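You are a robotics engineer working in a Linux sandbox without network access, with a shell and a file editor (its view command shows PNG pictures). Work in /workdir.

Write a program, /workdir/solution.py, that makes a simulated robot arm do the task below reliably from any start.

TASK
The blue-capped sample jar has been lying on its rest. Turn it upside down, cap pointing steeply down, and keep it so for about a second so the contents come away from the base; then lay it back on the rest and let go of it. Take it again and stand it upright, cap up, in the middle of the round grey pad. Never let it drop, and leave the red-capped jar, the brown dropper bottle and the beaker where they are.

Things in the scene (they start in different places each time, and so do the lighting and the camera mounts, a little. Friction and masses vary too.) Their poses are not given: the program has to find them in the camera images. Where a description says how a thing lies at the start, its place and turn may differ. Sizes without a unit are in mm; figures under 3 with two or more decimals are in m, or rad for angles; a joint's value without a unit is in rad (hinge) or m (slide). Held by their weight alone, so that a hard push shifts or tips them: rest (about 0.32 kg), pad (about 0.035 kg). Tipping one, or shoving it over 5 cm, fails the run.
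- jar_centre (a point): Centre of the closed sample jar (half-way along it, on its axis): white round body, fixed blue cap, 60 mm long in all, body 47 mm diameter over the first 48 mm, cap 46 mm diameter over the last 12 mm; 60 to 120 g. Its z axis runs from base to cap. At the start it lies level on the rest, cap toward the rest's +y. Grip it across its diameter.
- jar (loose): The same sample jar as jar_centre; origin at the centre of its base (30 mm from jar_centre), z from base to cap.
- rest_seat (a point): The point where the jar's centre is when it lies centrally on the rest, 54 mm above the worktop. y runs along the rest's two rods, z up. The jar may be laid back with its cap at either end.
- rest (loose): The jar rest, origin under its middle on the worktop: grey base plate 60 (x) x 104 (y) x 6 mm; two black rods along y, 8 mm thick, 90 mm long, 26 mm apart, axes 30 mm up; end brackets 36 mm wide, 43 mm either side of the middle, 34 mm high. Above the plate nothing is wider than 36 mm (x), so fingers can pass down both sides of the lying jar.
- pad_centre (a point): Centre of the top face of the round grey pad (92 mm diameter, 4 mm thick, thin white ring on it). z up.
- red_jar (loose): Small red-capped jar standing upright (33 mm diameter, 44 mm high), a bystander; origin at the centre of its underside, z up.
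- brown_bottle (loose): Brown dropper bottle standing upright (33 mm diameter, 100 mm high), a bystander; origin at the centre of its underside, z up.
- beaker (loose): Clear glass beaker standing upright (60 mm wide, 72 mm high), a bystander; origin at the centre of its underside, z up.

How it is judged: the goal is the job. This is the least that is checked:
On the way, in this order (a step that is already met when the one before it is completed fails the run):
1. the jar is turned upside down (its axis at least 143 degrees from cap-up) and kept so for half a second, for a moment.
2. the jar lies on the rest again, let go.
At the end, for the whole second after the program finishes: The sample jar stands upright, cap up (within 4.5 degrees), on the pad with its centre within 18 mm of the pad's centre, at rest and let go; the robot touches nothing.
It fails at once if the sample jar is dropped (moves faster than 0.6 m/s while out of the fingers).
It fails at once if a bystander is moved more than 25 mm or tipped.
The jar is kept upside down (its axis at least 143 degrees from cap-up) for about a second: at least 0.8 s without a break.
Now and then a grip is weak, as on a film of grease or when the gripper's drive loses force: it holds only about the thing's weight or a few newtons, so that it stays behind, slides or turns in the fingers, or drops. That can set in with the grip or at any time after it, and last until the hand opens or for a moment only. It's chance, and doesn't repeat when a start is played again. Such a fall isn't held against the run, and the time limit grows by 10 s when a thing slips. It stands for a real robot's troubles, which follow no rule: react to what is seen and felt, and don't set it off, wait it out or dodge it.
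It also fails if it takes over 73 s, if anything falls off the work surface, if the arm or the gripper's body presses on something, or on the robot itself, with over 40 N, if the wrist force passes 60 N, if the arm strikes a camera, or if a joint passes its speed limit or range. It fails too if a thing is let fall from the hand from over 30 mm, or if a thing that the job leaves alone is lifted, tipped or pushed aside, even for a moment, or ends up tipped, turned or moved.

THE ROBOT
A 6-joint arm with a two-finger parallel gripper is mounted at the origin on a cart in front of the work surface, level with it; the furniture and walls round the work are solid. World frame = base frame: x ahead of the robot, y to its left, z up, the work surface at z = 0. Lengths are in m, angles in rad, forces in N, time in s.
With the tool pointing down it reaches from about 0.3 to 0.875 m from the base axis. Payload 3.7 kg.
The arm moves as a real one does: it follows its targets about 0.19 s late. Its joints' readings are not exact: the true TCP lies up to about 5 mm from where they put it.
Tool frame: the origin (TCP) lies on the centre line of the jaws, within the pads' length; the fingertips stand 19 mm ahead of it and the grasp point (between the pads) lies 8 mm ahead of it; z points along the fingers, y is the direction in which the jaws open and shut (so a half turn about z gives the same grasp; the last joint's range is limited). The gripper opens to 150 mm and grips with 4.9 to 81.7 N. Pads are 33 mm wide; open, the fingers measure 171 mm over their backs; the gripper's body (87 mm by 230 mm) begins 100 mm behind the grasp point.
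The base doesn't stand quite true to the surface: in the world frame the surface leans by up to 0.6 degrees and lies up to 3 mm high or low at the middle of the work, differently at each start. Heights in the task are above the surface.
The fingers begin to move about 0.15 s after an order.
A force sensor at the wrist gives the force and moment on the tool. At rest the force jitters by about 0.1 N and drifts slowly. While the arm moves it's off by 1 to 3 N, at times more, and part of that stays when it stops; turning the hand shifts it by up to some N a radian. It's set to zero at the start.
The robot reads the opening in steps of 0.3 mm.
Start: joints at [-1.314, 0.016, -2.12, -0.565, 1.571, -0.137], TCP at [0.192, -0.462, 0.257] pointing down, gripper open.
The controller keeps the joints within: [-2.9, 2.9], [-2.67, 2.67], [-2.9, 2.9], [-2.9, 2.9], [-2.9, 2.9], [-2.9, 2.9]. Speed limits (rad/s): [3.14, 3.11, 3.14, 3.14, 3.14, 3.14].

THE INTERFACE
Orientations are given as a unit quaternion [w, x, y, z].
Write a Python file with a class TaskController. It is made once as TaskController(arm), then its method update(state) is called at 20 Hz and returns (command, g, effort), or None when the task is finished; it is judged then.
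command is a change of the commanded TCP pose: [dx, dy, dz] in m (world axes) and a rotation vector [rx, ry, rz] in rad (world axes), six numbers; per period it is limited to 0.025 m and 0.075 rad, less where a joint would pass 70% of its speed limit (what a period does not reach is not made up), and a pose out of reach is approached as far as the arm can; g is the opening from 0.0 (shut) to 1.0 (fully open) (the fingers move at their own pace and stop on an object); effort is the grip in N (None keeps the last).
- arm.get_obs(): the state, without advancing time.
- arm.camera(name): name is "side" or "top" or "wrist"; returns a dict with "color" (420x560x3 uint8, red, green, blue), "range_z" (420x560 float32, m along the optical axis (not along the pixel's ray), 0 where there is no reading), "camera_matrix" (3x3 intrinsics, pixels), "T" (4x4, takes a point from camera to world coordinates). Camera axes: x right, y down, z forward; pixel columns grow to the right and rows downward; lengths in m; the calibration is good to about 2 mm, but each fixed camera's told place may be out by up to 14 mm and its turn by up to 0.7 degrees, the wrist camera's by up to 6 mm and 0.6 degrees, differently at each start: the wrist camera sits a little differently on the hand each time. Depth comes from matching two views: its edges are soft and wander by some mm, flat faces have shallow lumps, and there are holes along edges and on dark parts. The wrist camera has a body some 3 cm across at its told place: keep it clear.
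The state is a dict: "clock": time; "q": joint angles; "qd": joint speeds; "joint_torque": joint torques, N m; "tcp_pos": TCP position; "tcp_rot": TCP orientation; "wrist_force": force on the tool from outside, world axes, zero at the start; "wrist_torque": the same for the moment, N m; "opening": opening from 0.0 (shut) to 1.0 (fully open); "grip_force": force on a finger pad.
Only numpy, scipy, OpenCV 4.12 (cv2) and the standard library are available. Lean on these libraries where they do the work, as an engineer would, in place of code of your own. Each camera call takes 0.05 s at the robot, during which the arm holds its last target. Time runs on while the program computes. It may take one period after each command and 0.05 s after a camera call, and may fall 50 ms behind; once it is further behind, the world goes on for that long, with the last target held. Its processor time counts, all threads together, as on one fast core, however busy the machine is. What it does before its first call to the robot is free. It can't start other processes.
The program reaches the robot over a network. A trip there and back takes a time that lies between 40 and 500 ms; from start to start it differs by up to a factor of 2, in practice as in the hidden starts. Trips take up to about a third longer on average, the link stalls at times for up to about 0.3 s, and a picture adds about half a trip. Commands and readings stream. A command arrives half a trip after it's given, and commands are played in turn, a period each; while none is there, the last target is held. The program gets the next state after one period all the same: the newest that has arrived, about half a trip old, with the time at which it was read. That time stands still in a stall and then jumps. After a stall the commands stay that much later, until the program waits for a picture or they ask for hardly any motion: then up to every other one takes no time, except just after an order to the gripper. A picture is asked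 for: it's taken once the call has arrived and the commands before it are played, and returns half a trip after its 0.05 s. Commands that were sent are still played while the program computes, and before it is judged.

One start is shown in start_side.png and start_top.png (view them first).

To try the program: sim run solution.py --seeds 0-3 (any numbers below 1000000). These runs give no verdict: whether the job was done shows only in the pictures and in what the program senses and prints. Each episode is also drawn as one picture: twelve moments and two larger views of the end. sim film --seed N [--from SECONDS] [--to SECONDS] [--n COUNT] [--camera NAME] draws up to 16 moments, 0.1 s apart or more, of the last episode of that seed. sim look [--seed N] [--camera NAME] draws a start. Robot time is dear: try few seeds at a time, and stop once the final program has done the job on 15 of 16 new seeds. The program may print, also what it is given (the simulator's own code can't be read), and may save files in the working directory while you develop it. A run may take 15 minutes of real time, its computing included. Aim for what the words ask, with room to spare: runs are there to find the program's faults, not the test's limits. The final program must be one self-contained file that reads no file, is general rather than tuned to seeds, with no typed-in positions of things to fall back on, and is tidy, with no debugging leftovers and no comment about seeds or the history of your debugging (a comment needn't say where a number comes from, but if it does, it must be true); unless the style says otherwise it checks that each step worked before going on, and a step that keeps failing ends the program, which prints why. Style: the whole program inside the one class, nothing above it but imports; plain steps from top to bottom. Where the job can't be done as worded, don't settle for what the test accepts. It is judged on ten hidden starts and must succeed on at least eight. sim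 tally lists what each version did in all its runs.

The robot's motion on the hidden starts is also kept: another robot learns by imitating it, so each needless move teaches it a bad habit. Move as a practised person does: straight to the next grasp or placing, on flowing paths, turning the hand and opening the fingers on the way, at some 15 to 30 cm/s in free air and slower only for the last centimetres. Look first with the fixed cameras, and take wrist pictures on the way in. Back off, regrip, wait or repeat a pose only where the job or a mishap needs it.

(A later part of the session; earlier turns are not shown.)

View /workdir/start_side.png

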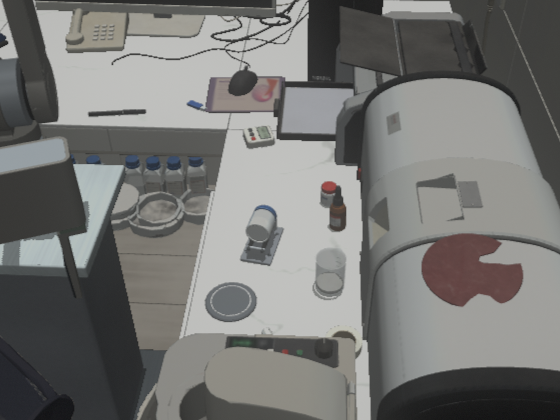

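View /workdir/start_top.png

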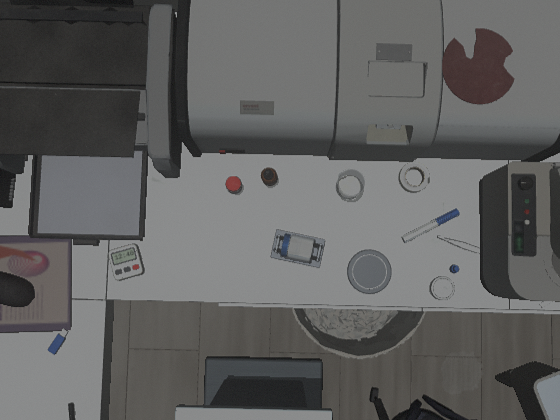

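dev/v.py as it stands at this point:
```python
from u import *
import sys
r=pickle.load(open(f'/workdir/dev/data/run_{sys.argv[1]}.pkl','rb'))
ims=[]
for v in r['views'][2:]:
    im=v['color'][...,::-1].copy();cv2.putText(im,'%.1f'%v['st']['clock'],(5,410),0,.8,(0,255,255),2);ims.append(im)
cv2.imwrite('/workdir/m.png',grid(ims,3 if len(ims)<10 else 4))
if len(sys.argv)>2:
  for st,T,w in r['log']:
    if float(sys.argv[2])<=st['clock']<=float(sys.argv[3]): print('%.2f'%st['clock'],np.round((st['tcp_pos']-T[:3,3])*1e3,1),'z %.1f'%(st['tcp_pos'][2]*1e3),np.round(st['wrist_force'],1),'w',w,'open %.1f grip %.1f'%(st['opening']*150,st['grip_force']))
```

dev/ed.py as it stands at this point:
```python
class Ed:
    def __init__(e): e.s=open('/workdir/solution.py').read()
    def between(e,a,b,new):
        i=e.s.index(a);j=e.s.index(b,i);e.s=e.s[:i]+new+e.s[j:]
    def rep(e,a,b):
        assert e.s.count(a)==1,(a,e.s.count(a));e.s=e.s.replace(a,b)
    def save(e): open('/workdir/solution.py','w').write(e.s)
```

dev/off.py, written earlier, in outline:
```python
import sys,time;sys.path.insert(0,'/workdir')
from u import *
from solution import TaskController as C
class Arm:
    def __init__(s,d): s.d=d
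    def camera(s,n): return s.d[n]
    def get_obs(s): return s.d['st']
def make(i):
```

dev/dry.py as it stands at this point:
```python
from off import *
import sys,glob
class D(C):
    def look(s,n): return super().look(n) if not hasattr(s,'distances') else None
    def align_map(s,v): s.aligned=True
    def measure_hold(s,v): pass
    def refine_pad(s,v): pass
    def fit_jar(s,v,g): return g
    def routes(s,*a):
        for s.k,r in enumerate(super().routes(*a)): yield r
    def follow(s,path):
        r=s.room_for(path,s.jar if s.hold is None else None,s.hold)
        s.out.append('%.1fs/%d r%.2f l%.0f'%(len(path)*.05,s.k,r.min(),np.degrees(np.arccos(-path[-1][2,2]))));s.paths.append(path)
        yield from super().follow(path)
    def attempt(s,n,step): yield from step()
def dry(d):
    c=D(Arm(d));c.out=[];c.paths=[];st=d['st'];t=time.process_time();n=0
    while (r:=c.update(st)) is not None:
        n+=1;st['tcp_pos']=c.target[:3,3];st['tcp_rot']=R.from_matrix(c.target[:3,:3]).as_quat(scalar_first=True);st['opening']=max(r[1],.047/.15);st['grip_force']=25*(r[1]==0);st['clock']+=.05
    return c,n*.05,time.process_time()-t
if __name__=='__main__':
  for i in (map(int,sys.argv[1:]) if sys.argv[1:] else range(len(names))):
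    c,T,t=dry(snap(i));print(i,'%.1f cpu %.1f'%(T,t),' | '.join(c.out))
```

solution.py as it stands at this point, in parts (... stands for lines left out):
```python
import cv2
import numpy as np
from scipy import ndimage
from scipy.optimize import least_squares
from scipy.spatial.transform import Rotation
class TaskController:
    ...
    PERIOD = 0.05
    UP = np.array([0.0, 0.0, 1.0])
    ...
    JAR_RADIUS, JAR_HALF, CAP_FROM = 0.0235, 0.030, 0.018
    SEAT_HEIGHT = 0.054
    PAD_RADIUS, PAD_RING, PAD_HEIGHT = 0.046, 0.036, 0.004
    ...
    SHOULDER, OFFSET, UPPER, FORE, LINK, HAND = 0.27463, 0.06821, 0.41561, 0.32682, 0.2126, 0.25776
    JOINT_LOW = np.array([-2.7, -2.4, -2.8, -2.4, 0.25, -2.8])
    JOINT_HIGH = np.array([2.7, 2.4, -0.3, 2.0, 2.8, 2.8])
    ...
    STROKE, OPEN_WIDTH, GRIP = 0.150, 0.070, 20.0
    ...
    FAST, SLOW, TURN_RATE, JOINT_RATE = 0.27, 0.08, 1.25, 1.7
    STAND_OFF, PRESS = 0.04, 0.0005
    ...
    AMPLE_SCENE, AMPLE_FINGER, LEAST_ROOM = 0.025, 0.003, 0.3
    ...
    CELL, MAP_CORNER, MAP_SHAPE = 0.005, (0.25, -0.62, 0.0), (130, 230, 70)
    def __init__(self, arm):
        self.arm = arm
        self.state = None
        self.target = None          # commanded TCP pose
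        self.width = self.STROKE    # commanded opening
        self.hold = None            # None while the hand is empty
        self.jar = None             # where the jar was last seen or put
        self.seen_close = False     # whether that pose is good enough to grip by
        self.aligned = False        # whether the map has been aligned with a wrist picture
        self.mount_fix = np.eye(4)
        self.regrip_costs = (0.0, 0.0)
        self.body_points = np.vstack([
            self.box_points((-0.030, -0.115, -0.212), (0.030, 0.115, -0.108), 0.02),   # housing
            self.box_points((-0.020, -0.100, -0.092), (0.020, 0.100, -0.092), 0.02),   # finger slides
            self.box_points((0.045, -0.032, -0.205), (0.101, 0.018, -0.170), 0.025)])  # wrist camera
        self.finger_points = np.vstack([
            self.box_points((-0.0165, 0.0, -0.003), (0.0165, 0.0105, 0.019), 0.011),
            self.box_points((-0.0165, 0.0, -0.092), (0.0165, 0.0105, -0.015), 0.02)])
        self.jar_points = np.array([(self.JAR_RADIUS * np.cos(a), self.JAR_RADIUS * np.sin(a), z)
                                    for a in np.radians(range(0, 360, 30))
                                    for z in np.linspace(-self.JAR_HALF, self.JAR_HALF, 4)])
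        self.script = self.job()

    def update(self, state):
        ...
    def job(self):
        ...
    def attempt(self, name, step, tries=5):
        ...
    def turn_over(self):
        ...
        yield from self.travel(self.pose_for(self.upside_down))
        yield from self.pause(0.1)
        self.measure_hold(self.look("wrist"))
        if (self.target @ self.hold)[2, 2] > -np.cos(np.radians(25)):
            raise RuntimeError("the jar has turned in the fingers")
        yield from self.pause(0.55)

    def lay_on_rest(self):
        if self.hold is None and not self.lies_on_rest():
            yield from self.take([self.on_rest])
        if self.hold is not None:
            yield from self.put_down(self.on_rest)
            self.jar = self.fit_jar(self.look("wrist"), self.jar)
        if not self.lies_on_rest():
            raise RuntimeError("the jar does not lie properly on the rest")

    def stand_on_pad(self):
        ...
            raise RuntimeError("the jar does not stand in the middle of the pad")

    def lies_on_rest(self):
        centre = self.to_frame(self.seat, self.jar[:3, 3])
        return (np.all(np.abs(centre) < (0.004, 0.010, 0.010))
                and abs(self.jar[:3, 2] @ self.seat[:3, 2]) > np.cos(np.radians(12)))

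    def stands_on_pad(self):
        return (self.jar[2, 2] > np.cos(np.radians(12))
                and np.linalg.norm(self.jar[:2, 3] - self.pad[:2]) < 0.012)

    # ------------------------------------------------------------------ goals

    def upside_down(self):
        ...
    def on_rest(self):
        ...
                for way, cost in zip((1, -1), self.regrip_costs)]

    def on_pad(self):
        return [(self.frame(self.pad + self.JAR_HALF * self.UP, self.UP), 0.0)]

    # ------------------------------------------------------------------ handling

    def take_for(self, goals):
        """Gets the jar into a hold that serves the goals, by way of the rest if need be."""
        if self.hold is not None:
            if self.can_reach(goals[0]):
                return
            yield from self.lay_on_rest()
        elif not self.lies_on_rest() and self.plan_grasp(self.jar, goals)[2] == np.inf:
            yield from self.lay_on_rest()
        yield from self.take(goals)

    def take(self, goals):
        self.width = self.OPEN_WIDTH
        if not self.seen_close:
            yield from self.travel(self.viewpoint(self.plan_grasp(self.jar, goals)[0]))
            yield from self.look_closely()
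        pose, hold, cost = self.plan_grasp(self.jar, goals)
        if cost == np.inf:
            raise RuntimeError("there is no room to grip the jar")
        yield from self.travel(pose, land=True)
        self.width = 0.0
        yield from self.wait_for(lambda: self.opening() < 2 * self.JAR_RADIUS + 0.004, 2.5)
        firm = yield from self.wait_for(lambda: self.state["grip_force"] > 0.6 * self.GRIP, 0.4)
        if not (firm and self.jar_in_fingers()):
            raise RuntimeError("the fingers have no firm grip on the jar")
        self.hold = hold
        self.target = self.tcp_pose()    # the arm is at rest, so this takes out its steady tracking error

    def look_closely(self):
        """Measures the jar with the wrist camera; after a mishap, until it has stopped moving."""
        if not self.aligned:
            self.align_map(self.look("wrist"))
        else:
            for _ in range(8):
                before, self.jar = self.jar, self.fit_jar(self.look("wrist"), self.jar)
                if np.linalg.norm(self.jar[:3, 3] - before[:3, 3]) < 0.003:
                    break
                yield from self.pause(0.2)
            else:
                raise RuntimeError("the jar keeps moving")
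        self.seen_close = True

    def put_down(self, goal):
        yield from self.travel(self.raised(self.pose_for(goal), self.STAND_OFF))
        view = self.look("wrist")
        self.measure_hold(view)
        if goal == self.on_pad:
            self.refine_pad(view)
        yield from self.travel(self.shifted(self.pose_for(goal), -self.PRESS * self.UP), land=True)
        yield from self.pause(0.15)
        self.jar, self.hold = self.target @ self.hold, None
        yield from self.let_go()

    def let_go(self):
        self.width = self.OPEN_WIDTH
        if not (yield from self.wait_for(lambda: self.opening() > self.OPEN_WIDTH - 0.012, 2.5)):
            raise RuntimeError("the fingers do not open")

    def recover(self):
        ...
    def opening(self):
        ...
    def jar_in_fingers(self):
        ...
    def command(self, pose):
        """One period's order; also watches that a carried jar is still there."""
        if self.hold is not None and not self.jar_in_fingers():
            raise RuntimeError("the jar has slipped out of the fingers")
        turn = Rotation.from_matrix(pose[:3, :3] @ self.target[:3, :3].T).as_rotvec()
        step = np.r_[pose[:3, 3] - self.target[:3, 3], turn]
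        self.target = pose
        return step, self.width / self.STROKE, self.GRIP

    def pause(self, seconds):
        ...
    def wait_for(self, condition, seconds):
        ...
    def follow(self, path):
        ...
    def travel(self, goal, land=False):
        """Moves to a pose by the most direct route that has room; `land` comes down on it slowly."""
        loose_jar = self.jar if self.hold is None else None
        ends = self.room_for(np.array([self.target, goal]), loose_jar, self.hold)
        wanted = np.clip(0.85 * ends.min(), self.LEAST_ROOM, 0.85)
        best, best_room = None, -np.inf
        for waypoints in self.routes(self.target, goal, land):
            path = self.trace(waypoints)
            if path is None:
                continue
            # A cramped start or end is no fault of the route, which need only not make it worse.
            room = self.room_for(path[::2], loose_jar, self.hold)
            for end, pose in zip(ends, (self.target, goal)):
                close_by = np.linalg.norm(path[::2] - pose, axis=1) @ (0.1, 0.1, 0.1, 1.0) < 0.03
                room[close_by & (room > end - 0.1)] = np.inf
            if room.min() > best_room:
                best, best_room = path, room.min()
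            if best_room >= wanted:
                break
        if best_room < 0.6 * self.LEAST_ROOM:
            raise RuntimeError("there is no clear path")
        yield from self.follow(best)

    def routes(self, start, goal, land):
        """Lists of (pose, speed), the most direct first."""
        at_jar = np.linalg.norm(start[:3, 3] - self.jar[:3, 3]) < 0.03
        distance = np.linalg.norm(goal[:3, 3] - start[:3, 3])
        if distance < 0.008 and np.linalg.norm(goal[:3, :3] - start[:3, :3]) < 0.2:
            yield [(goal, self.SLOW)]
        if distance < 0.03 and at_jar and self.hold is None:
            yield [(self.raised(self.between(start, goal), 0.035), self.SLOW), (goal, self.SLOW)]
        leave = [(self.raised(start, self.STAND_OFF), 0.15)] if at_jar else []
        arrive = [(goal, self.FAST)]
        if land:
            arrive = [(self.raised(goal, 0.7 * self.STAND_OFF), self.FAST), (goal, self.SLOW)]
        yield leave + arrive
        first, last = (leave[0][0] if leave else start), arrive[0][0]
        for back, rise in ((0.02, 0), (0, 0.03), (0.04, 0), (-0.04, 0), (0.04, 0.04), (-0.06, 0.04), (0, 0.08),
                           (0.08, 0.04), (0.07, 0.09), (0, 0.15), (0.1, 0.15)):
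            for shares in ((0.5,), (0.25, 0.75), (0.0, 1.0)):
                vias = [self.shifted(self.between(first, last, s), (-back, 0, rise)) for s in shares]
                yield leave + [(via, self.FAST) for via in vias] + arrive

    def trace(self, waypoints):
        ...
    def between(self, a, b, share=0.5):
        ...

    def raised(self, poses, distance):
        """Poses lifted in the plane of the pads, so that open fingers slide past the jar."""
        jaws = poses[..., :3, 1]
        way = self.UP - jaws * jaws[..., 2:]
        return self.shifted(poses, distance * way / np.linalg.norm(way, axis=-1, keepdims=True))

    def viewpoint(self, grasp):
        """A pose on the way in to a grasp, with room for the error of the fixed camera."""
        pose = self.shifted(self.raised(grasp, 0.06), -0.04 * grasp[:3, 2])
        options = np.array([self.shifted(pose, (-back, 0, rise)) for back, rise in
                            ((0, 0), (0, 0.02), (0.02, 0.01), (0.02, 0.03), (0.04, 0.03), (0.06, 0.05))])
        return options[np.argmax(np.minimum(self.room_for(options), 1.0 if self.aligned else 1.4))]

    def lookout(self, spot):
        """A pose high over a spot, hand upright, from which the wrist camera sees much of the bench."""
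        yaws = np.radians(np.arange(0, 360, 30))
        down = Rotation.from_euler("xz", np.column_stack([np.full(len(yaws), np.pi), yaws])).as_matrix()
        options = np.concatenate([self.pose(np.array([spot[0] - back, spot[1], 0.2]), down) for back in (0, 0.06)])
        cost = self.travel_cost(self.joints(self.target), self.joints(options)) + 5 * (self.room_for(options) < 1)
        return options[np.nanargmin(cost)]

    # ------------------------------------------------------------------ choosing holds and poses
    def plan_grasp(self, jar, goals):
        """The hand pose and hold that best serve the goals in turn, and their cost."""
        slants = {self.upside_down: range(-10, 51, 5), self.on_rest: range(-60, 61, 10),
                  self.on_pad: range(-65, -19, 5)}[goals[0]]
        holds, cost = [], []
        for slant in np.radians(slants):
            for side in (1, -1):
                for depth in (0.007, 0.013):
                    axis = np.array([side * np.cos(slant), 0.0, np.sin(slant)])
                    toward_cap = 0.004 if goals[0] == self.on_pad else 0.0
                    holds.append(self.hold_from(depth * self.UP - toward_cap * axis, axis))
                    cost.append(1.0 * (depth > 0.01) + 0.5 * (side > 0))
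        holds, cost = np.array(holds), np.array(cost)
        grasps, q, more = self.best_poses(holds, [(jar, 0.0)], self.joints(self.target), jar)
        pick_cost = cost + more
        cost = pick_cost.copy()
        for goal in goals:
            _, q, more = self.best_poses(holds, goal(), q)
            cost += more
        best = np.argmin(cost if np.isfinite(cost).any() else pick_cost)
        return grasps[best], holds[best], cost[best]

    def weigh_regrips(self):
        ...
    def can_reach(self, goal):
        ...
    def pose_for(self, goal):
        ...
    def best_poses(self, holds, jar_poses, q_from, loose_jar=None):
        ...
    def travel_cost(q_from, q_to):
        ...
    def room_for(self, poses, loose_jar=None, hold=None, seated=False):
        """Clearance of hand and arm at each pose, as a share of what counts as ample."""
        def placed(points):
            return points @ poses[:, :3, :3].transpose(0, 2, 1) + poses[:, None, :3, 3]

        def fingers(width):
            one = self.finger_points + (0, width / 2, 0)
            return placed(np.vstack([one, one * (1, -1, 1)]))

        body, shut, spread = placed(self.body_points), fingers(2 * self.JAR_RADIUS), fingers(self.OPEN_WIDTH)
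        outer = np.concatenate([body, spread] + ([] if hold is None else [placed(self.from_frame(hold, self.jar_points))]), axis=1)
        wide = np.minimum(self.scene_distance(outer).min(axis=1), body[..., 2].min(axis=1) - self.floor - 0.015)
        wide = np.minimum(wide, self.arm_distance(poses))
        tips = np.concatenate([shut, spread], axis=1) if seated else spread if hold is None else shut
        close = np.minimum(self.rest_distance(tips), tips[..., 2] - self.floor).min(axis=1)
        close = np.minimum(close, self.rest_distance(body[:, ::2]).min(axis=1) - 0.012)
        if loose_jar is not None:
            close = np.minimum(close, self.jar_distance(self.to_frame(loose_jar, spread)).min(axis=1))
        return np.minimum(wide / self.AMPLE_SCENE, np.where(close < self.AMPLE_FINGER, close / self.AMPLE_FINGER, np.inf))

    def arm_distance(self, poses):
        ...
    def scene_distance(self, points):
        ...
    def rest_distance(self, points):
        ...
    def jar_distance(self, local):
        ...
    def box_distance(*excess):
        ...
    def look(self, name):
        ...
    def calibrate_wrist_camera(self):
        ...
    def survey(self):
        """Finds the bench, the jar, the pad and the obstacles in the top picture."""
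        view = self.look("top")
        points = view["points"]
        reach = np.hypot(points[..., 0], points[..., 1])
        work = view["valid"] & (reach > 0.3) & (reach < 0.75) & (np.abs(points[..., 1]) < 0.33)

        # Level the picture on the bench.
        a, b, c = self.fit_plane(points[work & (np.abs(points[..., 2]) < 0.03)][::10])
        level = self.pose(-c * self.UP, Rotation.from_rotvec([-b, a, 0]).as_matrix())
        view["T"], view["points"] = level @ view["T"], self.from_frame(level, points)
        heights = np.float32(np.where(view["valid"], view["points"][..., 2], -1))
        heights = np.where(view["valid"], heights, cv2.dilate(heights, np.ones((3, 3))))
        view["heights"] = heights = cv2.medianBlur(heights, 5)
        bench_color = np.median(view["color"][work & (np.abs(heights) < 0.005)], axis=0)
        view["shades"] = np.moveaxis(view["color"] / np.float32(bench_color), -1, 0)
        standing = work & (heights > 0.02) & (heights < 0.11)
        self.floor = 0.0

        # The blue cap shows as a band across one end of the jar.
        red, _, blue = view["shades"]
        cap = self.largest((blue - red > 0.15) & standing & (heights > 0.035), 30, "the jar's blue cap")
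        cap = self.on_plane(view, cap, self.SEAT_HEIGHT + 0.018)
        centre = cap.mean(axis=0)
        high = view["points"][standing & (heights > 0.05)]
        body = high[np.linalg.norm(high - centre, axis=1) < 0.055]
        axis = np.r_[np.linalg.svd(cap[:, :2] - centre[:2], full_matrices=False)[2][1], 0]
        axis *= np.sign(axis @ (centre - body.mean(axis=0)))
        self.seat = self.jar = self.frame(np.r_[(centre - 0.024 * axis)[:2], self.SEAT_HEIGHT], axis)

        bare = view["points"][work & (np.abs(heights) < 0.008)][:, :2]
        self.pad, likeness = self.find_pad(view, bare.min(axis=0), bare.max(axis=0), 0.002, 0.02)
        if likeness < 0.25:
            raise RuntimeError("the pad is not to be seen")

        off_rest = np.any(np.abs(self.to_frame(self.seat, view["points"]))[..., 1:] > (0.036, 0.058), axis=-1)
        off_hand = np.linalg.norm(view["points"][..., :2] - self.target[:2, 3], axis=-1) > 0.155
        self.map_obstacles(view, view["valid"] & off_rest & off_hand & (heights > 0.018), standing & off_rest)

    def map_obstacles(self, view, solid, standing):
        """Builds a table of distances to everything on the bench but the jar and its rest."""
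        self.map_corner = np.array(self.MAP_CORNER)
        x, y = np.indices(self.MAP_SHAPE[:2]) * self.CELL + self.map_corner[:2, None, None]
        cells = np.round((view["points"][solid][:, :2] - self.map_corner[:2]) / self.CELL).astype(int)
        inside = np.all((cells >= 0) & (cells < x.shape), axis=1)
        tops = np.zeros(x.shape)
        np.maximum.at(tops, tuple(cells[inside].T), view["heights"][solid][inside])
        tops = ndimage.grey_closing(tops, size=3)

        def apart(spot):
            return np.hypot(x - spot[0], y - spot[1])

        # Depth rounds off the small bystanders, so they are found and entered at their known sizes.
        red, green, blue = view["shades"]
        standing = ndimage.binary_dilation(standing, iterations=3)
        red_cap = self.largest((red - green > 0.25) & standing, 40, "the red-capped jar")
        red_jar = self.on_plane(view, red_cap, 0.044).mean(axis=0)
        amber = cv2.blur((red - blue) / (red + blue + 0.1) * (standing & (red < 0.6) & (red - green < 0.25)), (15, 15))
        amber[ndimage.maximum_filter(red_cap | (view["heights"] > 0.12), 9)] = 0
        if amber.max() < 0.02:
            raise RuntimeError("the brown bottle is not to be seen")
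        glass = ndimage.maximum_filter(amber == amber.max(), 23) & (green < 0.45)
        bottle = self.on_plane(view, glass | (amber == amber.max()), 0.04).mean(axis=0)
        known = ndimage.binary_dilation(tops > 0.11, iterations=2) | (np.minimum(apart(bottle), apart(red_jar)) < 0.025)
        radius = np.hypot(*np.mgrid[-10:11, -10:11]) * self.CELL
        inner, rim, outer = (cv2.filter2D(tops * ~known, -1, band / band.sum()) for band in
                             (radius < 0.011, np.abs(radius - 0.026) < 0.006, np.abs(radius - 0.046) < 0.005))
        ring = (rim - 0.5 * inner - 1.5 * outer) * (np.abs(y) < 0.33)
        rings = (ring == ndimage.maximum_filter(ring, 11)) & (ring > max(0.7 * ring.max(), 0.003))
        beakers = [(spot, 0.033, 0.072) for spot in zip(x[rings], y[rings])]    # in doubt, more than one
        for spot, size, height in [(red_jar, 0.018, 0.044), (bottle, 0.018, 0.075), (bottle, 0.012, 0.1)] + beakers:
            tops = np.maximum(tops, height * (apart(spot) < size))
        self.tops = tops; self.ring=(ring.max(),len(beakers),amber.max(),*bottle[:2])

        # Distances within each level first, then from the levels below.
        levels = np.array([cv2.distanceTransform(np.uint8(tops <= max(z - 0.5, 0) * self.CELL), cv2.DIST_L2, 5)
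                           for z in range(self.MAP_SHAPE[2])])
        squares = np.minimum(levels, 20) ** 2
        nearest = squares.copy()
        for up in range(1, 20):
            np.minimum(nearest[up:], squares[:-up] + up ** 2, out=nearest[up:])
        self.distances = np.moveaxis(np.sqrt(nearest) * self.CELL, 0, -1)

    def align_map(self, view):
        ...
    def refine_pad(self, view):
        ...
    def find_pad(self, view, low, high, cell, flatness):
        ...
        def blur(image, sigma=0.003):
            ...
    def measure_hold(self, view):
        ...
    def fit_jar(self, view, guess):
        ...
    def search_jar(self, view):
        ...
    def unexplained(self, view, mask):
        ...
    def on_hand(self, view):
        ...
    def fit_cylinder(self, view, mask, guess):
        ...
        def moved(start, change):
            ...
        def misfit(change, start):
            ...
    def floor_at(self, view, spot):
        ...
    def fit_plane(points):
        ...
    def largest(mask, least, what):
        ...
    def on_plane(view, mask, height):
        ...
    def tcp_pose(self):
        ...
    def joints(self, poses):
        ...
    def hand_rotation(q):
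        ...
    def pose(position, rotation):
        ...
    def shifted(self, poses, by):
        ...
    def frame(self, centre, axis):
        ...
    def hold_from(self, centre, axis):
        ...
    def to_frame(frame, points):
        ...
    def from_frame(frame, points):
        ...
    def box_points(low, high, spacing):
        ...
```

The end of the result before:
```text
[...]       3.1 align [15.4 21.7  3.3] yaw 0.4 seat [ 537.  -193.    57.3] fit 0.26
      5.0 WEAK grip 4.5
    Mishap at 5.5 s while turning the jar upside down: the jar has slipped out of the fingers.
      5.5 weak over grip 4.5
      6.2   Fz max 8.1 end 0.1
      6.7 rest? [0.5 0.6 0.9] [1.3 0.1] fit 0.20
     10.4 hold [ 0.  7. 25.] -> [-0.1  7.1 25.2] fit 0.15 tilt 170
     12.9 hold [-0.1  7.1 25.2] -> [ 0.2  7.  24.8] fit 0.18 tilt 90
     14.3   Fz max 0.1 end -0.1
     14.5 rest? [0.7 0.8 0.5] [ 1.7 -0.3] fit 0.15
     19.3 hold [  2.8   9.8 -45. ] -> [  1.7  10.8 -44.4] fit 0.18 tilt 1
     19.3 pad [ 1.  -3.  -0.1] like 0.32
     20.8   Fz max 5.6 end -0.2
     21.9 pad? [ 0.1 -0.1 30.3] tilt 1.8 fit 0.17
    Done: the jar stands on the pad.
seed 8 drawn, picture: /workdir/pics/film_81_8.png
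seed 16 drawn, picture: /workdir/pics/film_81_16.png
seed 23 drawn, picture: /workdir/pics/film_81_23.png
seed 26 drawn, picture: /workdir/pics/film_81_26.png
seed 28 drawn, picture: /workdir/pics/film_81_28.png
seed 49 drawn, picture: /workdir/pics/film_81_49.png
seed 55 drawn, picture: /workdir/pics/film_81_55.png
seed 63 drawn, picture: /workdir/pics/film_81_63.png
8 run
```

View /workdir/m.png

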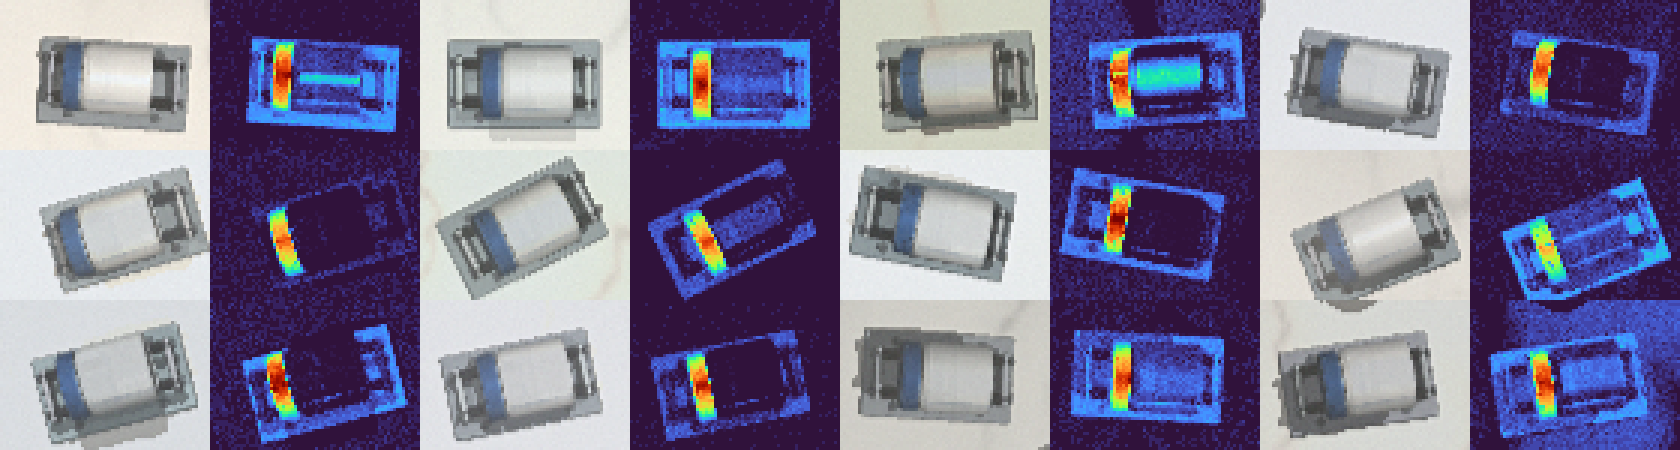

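```bash
cd /workdir; python3 dev/v.py 79566 4.5 6.4; sim film --seed 63 --from 4.6 --to 8.6 --n 12 --camera wrist
```

```text
4.51 [-0.1 -0.8  2. ] z 65.2 [-0.1 -0.8 -0.1] w 0.0 open 70.1 grip 0.0
4.58 [ 0.1 -0.8  1.6] z 64.8 [-0.4 -0.3  0.1] w 0.0 open 68.7 grip 0.0
4.62 [ 0.2 -0.8  1.4] z 64.7 [-0.2 -0.4  0.1] w 0.0 open 63.8 grip 0.0
4.67 [ 0.3 -0.8  1.3] z 64.6 [-0.3 -0.5  0.2] w 0.0 open 55.2 grip 0.0
4.72 [ 0.3 -0.8  1.2] z 64.5 [-1.  -0.6  0.1] w 0.0 open 46.5 grip 2.9
4.76 [ 0.   0.  -0.1] z 64.4 [-0.6 -0.8  0.7] w 0.0 open 46.2 grip 20.0
4.83 [ 0.2  0.  -0.9] z 64.4 [-1.  -0.8  1.7] w 0.0 open 46.2 grip 20.0
4.88 [ 0.4  0.1 -2.5] z 64.3 [-1.3 -0.8  2. ] w 0.0 open 46.2 grip 20.0
4.91 [ 1.   0.2 -5.5] z 64.3 [ 0.3 -0.2  0.4] w 0.0 open 46.2 grip 20.0
4.97 [  1.7   0.4 -10. ] z 64.2 [ 0.1 -0.4  0.4] w 0.0 open 46.5 grip 4.5
5.03 [  2.8   0.6 -15.7] z 64.2 [ 0.1 -0.7  0.4] w 0.0 open 46.5 grip 4.1
5.08 [  3.9   0.8 -22. ] z 64.2 [ 0.2 -0.8  0.5] w 0.0 open 46.5 grip 4.0
5.12 [  5.2   0.9 -27.9] z 64.2 [ 0.3 -0.6  0.2] w 0.0 open 46.5 grip 4.0
5.16 [  6.4   1.1 -32.8] z 64.3 [ 0.4 -0.2 -0.2] w 0.0 open 46.5 grip 4.0
5.21 [  7.1   1.4 -35.5] z 65.2 [ 0.8 -0.5 -0.8] w 0.0 open 46.5 grip 4.0
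5.28 [  7.4   1.9 -34.9] z 68.2 [ 1.3 -0.1 -0.8] w 0.0 open 46.5 grip 4.0
5.33 [  7.9   1.7 -32.3] z 72.0 [-0.7  0.6 -0.9] w 0.0 open 46.5 grip 4.0
5.37 [  8.6   0.9 -28.9] z 76.1 [ 0.1  0.6 -1. ] w 0.0 open 46.5 grip 4.0
5.41 [  9.4  -0.3 -24.6] z 80.8 [-0.1 -0.9 -0.2] w 0.0 open 45.5 grip 4.1
5.46 [ 10.3  -2.  -18.8] z 86.9 [0.4 0.1 1.1] w 0.0 open 41.6 grip 4.2
5.52 [  9.5  -3.2 -12.4] z 93.3 [ 1.2 -0.5  5.1] w 0.07 open 34.0 grip 4.5
5.57 [ 9.2 -3.6 -7.5] z 98.3 [ 0.4 -0.2  8.1] w 0.07 open 19.1 grip 4.6
5.62 [ 7.7 -4.  -3.8] z 101.9 [ 0.4 -0.   2.3] w 0.07 open 5.6 grip 0.8
5.67 [ 5.5 -3.6 -2.5] z 103.2 [ 0.3 -0.2  1. ] w 0.07 open 2.1 grip 0.0
5.72 [ 3.6 -2.6 -1.8] z 103.9 [ 1.4 -1.5  0.1] w 0.07 open 0.7 grip 0.0
5.78 [ 2.3 -1.  -1.2] z 104.5 [ 1.7 -0.5  0.4] w 0.07 open 0.3 grip 0.0
5.82 [ 1.6  0.4 -0.8] z 105.0 [1.2 0.  0.4] w 0.07 open 0.3 grip 0.0
5.85 [ 1.2  1.  -0.4] z 105.3 [ 0.3 -0.1 -0.6] w 0.07 open 2.4 grip 0.0
5.93 [0.7 1.1 0.2] z 106.0 [-0.1 -0.1 -0. ] w 0.07 open 14.2 grip 0.0
5.98 [0.6 0.7 0.3] z 106.1 [-0.1 -0.  -0.2] w 0.07 open 22.6 grip 0.0
6.03 [0.4 0.3 0.2] z 106.0 [-0.2  0.2 -0.3] w 0.07 open 29.8 grip 0.0
6.08 [ 0.2 -0.1  0.1] z 105.9 [-0.1 -0.   0.1] w 0.07 open 38.5 grip 0.0
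6.12 [ 0.1 -0.3  0.1] z 105.8 [-0.2 -0.1  0.3] w 0.07 open 45.8 grip 0.0
6.18 [-0.1 -0.4 -0. ] z 105.7 [ 0.1 -0.1  0.2] w 0.07 open 57.6 grip 0.0
6.23 [-0.2 -0.4 -0. ] z 105.7 [0.1 0.  0.1] w 0.07 open 65.2 grip 0.0
picture: /workdir/pics/part_0_63.png
```

View /workdir/pics/part_0_63.png

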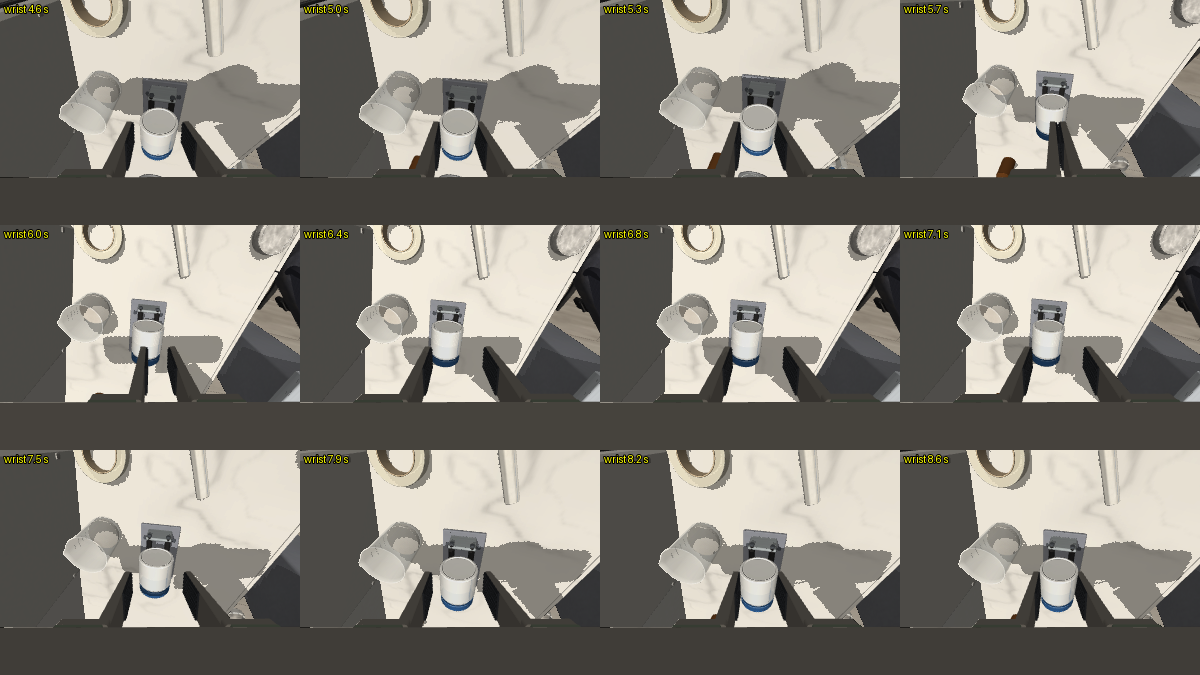

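```bash
cd /workdir; cat > dev/p6.py <<'E'
from ed import *
e=Ed()
e.between("    def lay_on_rest","    def stands_on_pad",'''    def lay_on_rest(self, next_goals=None):
        """Lays the jar on the rest, and checks it from where the next grip will start."""
        if self.hold is None and not self.lies_on_rest():
            yield from self.take([self.on_rest])
        if self.hold is not None:
            yield from self.put_down(self.on_rest)
            yield from self.approach(next_goals or [self.on_pad])
        if not self.lies_on_rest():
            raise RuntimeError("the jar does not lie properly on the rest")

    def stand_on_pad(self):
        if self.hold is not None or not self.stands_on_pad():
            yield from self.take_for([self.on_pad])
            yield from self.put_down(self.on_pad)
            yield from self.follow(self.trace([(self.raised(self.target, 0.07), 0.15)]))
            view = self.look("wrist")
            self.refine_pad(view)
            self.jar = self.fit_jar(view, self.jar)
        if not self.stands_on_pad():
            raise RuntimeError("the jar does not stand in the middle of the pad")

    def lies_on_rest(self):
        return (abs(self.jar[2, 3] - self.floor - self.SEAT_HEIGHT) < 0.004
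                and np.linalg.norm(self.jar[:2, 3] - self.seat[:2, 3]) < 0.012
                and abs(self.jar[:3, 2] @ self.seat[:3, 2]) > np.cos(np.radians(12)))

''')
e.between("    def take_for","    def put_down",'''    def take_for(self, goals):
        """Gets the jar into a hold that serves the goals, by way of the rest if need be."""
        if self.hold is not None:
            if self.can_reach(goals[0]):
                return
            yield from self.lay_on_rest(goals)
        elif not self.lies_on_rest() and self.plan_grasp(self.jar, goals)[2] == np.inf:
            yield from self.lay_on_rest(goals)
        yield from self.take(goals)

    def take(self, goals):
        if not self.seen_close:
            yield from self.approach(goals)
        pose, hold, cost = self.plan_grasp(self.jar, goals)
        if cost == np.inf:
            raise RuntimeError("there is no room to grip the jar")
        yield from self.travel(pose, land=True)
        self.width, self.seen_close = 0.0, False
        yield from self.wait_for(lambda: self.opening() < 2 * self.JAR_RADIUS + 0.004, 2.5)
        firm = yield from self.wait_for(lambda: self.state["grip_force"] > 0.6 * self.GRIP, 0.4)
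        if not (firm and self.jar_in_fingers()):
            raise RuntimeError("the fingers have no firm grip on the jar")
        self.hold = hold
        self.target = self.tcp_pose()    # the arm is at rest, so this takes out its steady tracking error

    def approach(self, goals):
        """Brings the open hand over the jar, already turned for the grip, and measures the jar."""
        self.width = self.OPEN_WIDTH
        yield from self.travel(self.viewpoint(self.plan_grasp(self.jar, goals)[0]))
        yield from self.look_closely()

    def look_closely(self):
        """Measures the jar with the wrist camera; off the rest, until it has stopped rolling."""
        for _ in range(8):
            view = self.look("wrist")
            if not self.aligned:
                self.align_map(view)
                break
            before, self.jar = self.jar, self.fit_jar(view, self.jar)
            self.floor = self.floor_at(view, self.jar[:3, 3])
            if self.lies_on_rest():
                # The arm's error varies with its posture; the jar shows where the rods are now.
                offset = self.to_frame(self.seat, self.jar[:3, 3]) * (1, 1, 0)
                self.seat = self.pose(self.from_frame(self.seat, offset), self.seat[:3, :3])
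                break
            if np.linalg.norm(self.jar[:3, 3] - before[:3, 3]) < 0.002:
                break
            yield from self.pause(0.15)
        else:
            raise RuntimeError("the jar keeps moving")
        self.seen_close = True

''')
e.rep('''        self.width = self.OPEN_WIDTH
        if not (yield''','''        self.width, self.effort = self.OPEN_WIDTH, self.GRIP
        if not (yield''')
e.rep('''            raise RuntimeError("the jar has slipped out of the fingers")
''','''            raise RuntimeError("the jar has slipped out of the fingers")
        if self.hold is not None and self.state["grip_force"] < 0.5 * self.GRIP:
            self.effort = 3 * self.GRIP
''')
e.rep("self.width / self.STROKE, self.GRIP","self.width / self.STROKE, self.effort")
e.rep("        self.hold = None            # None","        self.effort = self.GRIP\n        self.hold = None            # None")
e.between("    def viewpoint","    def lookout",'''    def viewpoint(self, grasp):
        """A pose on the way in to a grasp; at first with room for the error of the top camera."""
        if self.aligned:
            pose, enough = self.raised(grasp, self.STAND_OFF), 0.5
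        else:
            pose, enough = self.shifted(self.raised(grasp, 0.06), -0.04 * grasp[:3, 2]), 1.5
        options = np.array([self.shifted(pose, (-back, 0, rise)) for back, rise in
                            ((0, 0), (0, 0.02), (0.02, 0.01), (0.02, 0.03), (0.04, 0.03), (0.06, 0.05))])
        return options[np.argmax(np.minimum(self.room_for(options, self.jar), enough))]

''')
e.rep("self.LEAST_ROOM, 0.85)","self.LEAST_ROOM, 0.85 if self.aligned else 1.3)")
e.rep("spread)).min(axis=1))","spread)).min(axis=1) - 0.005)")
e.between("        at_jar = np","        leave = [",'''        at_jar = np.linalg.norm(start[:3, 3] - self.jar[:3, 3]) < 0.03
        distance = np.linalg.norm(goal[:3, 3] - start[:3, 3])
        if self.hold is None and distance < (0.008 if land else 0.07):
            yield [(goal, self.SLOW)]
''')
e.rep("1.0 * (depth > 0.01) + 0.5 * (side > 0)","1.0 * (depth > 0.01) + 1.5 * (side > 0)")
e.rep("(0.007, 0.013)","(0.006, 0.012)")
e.rep('''        cap = self.largest((blue - red > 0.15) & standing & (heights > 0.035), 30, "the jar's blue cap")
''','''        blueness = (blue - red) / (blue + red + 0.1) * ndimage.maximum_filter(standing & (heights > 0.05), 7)
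        cap = self.largest(blueness > max(0.5 * cv2.blur(blueness, (5, 5)).max(), 0.06), 30, "the jar's blue cap")
''')
e.rep("amber.max() < 0.02","amber.max() < 0.012")
e.save()
E
cd dev; python3 -c "
from off import *
np.save('/tmp/old.npy',[make(i).seat for i in range(64)])"; cd ..; python3 dev/p6.py; export OMP_NUM_THREADS=1 OPENBLAS_NUM_THREADS=1; sed -i "s/    def fit_jar(s,v,g): return g/    def fit_jar(s,v,g): return g\n    def floor_at(s,v,p): return s.floor/" dev/dry.py;  python3 dev/dry.py | grep -v Done | awk '{m=9;for(i=1;i<=NF;i++) if($i~/^r/){v=substr($i,2)+0; if(v<m)m=v}; if(m<0.7||$2>16||NF<10||$1<3) print}'; cd dev;python3 -c "
from off import *
o=np.load('/tmp/old.npy')
for i in range(64):
    s=make(i).seat;d=(s[:2,3]-o[i][:2,3])*1e3;a=np.degrees(np.cross(o[i][:3,2],s[:3,2])[2])
    if abs(a)>2 or abs(d).max()>2: print(i,d,a)"
```

```text
0 15.2 cpu 0.8 2.1s/0 r2.08 l35 | 1.1s/0 r0.98 l35 | 1.8s/0 r0.98 l45 | 1.6s/0 r2.08 l35 | 0.8s/0 r1.28 l35 | 2.1s/5 r1.29 l60 | 0.8s/0 r2.05 l60 | 2.0s/0 r1.03 l30 | 0.8s/0 r0.82 l30 | 0.9s/0 r0.83 l30
1 14.5 cpu 1.0 2.1s/0 r2.08 l27 | 1.1s/0 r1.02 l27 | 2.0s/1 r0.94 l70 | 1.8s/1 r1.09 l27 | 0.8s/0 r0.77 l27 | 1.2s/0 r0.95 l40 | 0.8s/0 r0.95 l40 | 2.0s/19 r0.82 l50 | 0.8s/0 r0.91 l50 | 0.9s/0 r0.91 l50
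2 15.7 cpu 1.0 2.8s/0 r2.03 l35 | 1.1s/0 r2.05 l35 | 1.9s/2 r0.88 l45 | 1.6s/2 r1.07 l35 | 0.9s/0 r2.05 l35 | 1.6s/1 r1.29 l31 | 0.8s/0 r0.94 l31 | 2.2s/0 r0.94 l60 | 0.9s/0 r0.92 l60 | 0.9s/0 r0.93 l60
4 17.2 cpu 1.2 2.5s/0 r1.94 l40 | 1.1s/0 r2.08 l40 | 1.9s/0 r2.08 l40 | 1.6s/0 r2.08 l40 | 0.9s/0 r2.08 l40 | 2.1s/5 r1.78 l55 | 0.8s/0 r2.03 l55 | 3.6s/0 r0.78 l35 | 0.8s/0 r0.72 l35 | 0.9s/0 r0.72 l35
8 16.4 cpu 1.2 2.9s/0 r2.08 l30 | 1.1s/0 r0.98 l30 | 1.9s/7 r0.98 l50 | 1.6s/7 r1.21 l30 | 0.8s/0 r0.97 l30 | 2.0s/14 r0.92 l55 | 0.8s/0 r1.41 l55 | 2.7s/3 r1.05 l35 | 0.8s/0 r0.96 l35 | 0.9s/0 r0.97 l35
15 15.4 cpu 0.9 2.6s/0 r1.64 l35 | 1.1s/0 r0.60 l35 | 1.9s/1 r0.60 l46 | 1.6s/1 r0.83 l35 | 0.8s/0 r0.60 l35 | 1.6s/1 r0.55 l33 | 0.8s/0 r0.64 l33 | 2.1s/0 r0.64 l60 | 1.0s/0 r1.04 l60 | 0.9s/0 r1.05 l60
16 14.1 cpu 0.8 2.1s/0 r2.08 l25 | 1.1s/0 r0.96 l25 | 1.8s/0 r0.95 l65 | 1.6s/0 r0.95 l25 | 0.8s/0 r0.96 l25 | 1.2s/0 r0.90 l38 | 0.8s/0 r0.72 l38 | 2.0s/0 r0.62 l55 | 0.8s/0 r1.22 l55 | 0.9s/0 r1.22 l55
23 17.4 cpu 1.4 2.9s/0 r1.91 l35 | 1.1s/0 r1.01 l35 | 1.9s/1 r0.99 l47 | 1.7s/1 r0.98 l35 | 0.8s/0 r1.00 l35 | 3.3s/5 r1.00 l28 | 0.8s/0 r1.08 l28 | 2.1s/0 r0.92 l70 | 0.8s/0 r1.41 l70 | 0.9s/0 r1.42 l70
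28 16.6 cpu 0.8 2.8s/11 r1.32 l35 | 1.1s/0 r2.08 l35 | 1.9s/0 r2.08 l47 | 1.7s/0 r2.08 l35 | 0.8s/0 r2.08 l35 | 2.4s/15 r1.59 l65 | 0.8s/0 r1.38 l65 | 2.4s/2 r0.87 l25 | 0.8s/0 r0.93 l25 | 0.9s/0 r0.93 l25
36 15.7 cpu 1.0 2.8s/0 r1.87 l31 | 1.1s/0 r0.93 l31 | 1.9s/0 r0.86 l51 | 1.6s/0 r0.87 l31 | 0.8s/0 r0.92 l31 | 1.6s/1 r0.83 l33 | 0.8s/0 r0.54 l33 | 2.2s/0 r0.54 l60 | 1.0s/0 r1.04 l60 | 0.9s/0 r1.05 l60
55 14.9 cpu 0.7 2.0s/0 r2.08 l30 | 1.1s/0 r0.70 l35 | 1.9s/1 r0.70 l45 | 1.6s/1 r0.90 l35 | 0.8s/0 r0.70 l35 | 1.9s/5 r0.60 l45 | 0.8s/0 r0.72 l45 | 2.0s/0 r0.72 l45 | 0.9s/0 r2.08 l45 | 0.9s/0 r2.08 l45
63 14.7 cpu 0.7 1.9s/0 r2.08 l31 | 1.1s/0 r0.68 l36 | 1.9s/1 r0.68 l45 | 1.6s/1 r0.85 l36 | 0.8s/0 r0.68 l36 | 1.8s/14 r0.68 l40 | 0.8s/0 r0.64 l40 | 2.0s/0 r0.65 l50 | 0.8s/0 r1.06 l50 | 0.9s/0 r1.07 l50
3 [3.5607 1.8052] 4.865635159869648
6 [7.1447 1.4006] 5.225536470843721
7 [-6.0475  0.8944] -4.061457939466039
11 [-2.0376  0.4277] -0.32332468178777923
13 [-3.2295  0.3567] -1.2064795003846658
17 [-0.8168 -0.1837] 2.3057425121402235
22 [2.1308 0.5997] -0.021460617790965666
23 [2.7116 2.0985] 1.4639683988240286
25 [-1.9542 -0.0037] -2.5382284057212714
28 [ 2.5317 -0.4715] 2.449439957556722
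29 [-2.85    0.9655] -3.6788366956097396
32 [-4.8935  0.2955] -3.5259759417923155
34 [-1.9906 -0.4329] -3.0112020016189147
41 [-5.5085 -1.8837] -8.649916198350647
43 [-1.142   0.1682] -2.941723441103637
48 [1.2672 0.705 ] 2.3605101804842867
49 [-11.0841  -1.3886] -7.126383514052567
51 [-1.7229  1.4053] -2.4300769590704854
56 [2.5518 0.9188] -0.5422730368184324
57 [-2.9645  0.4512] -0.14589856107112265
```

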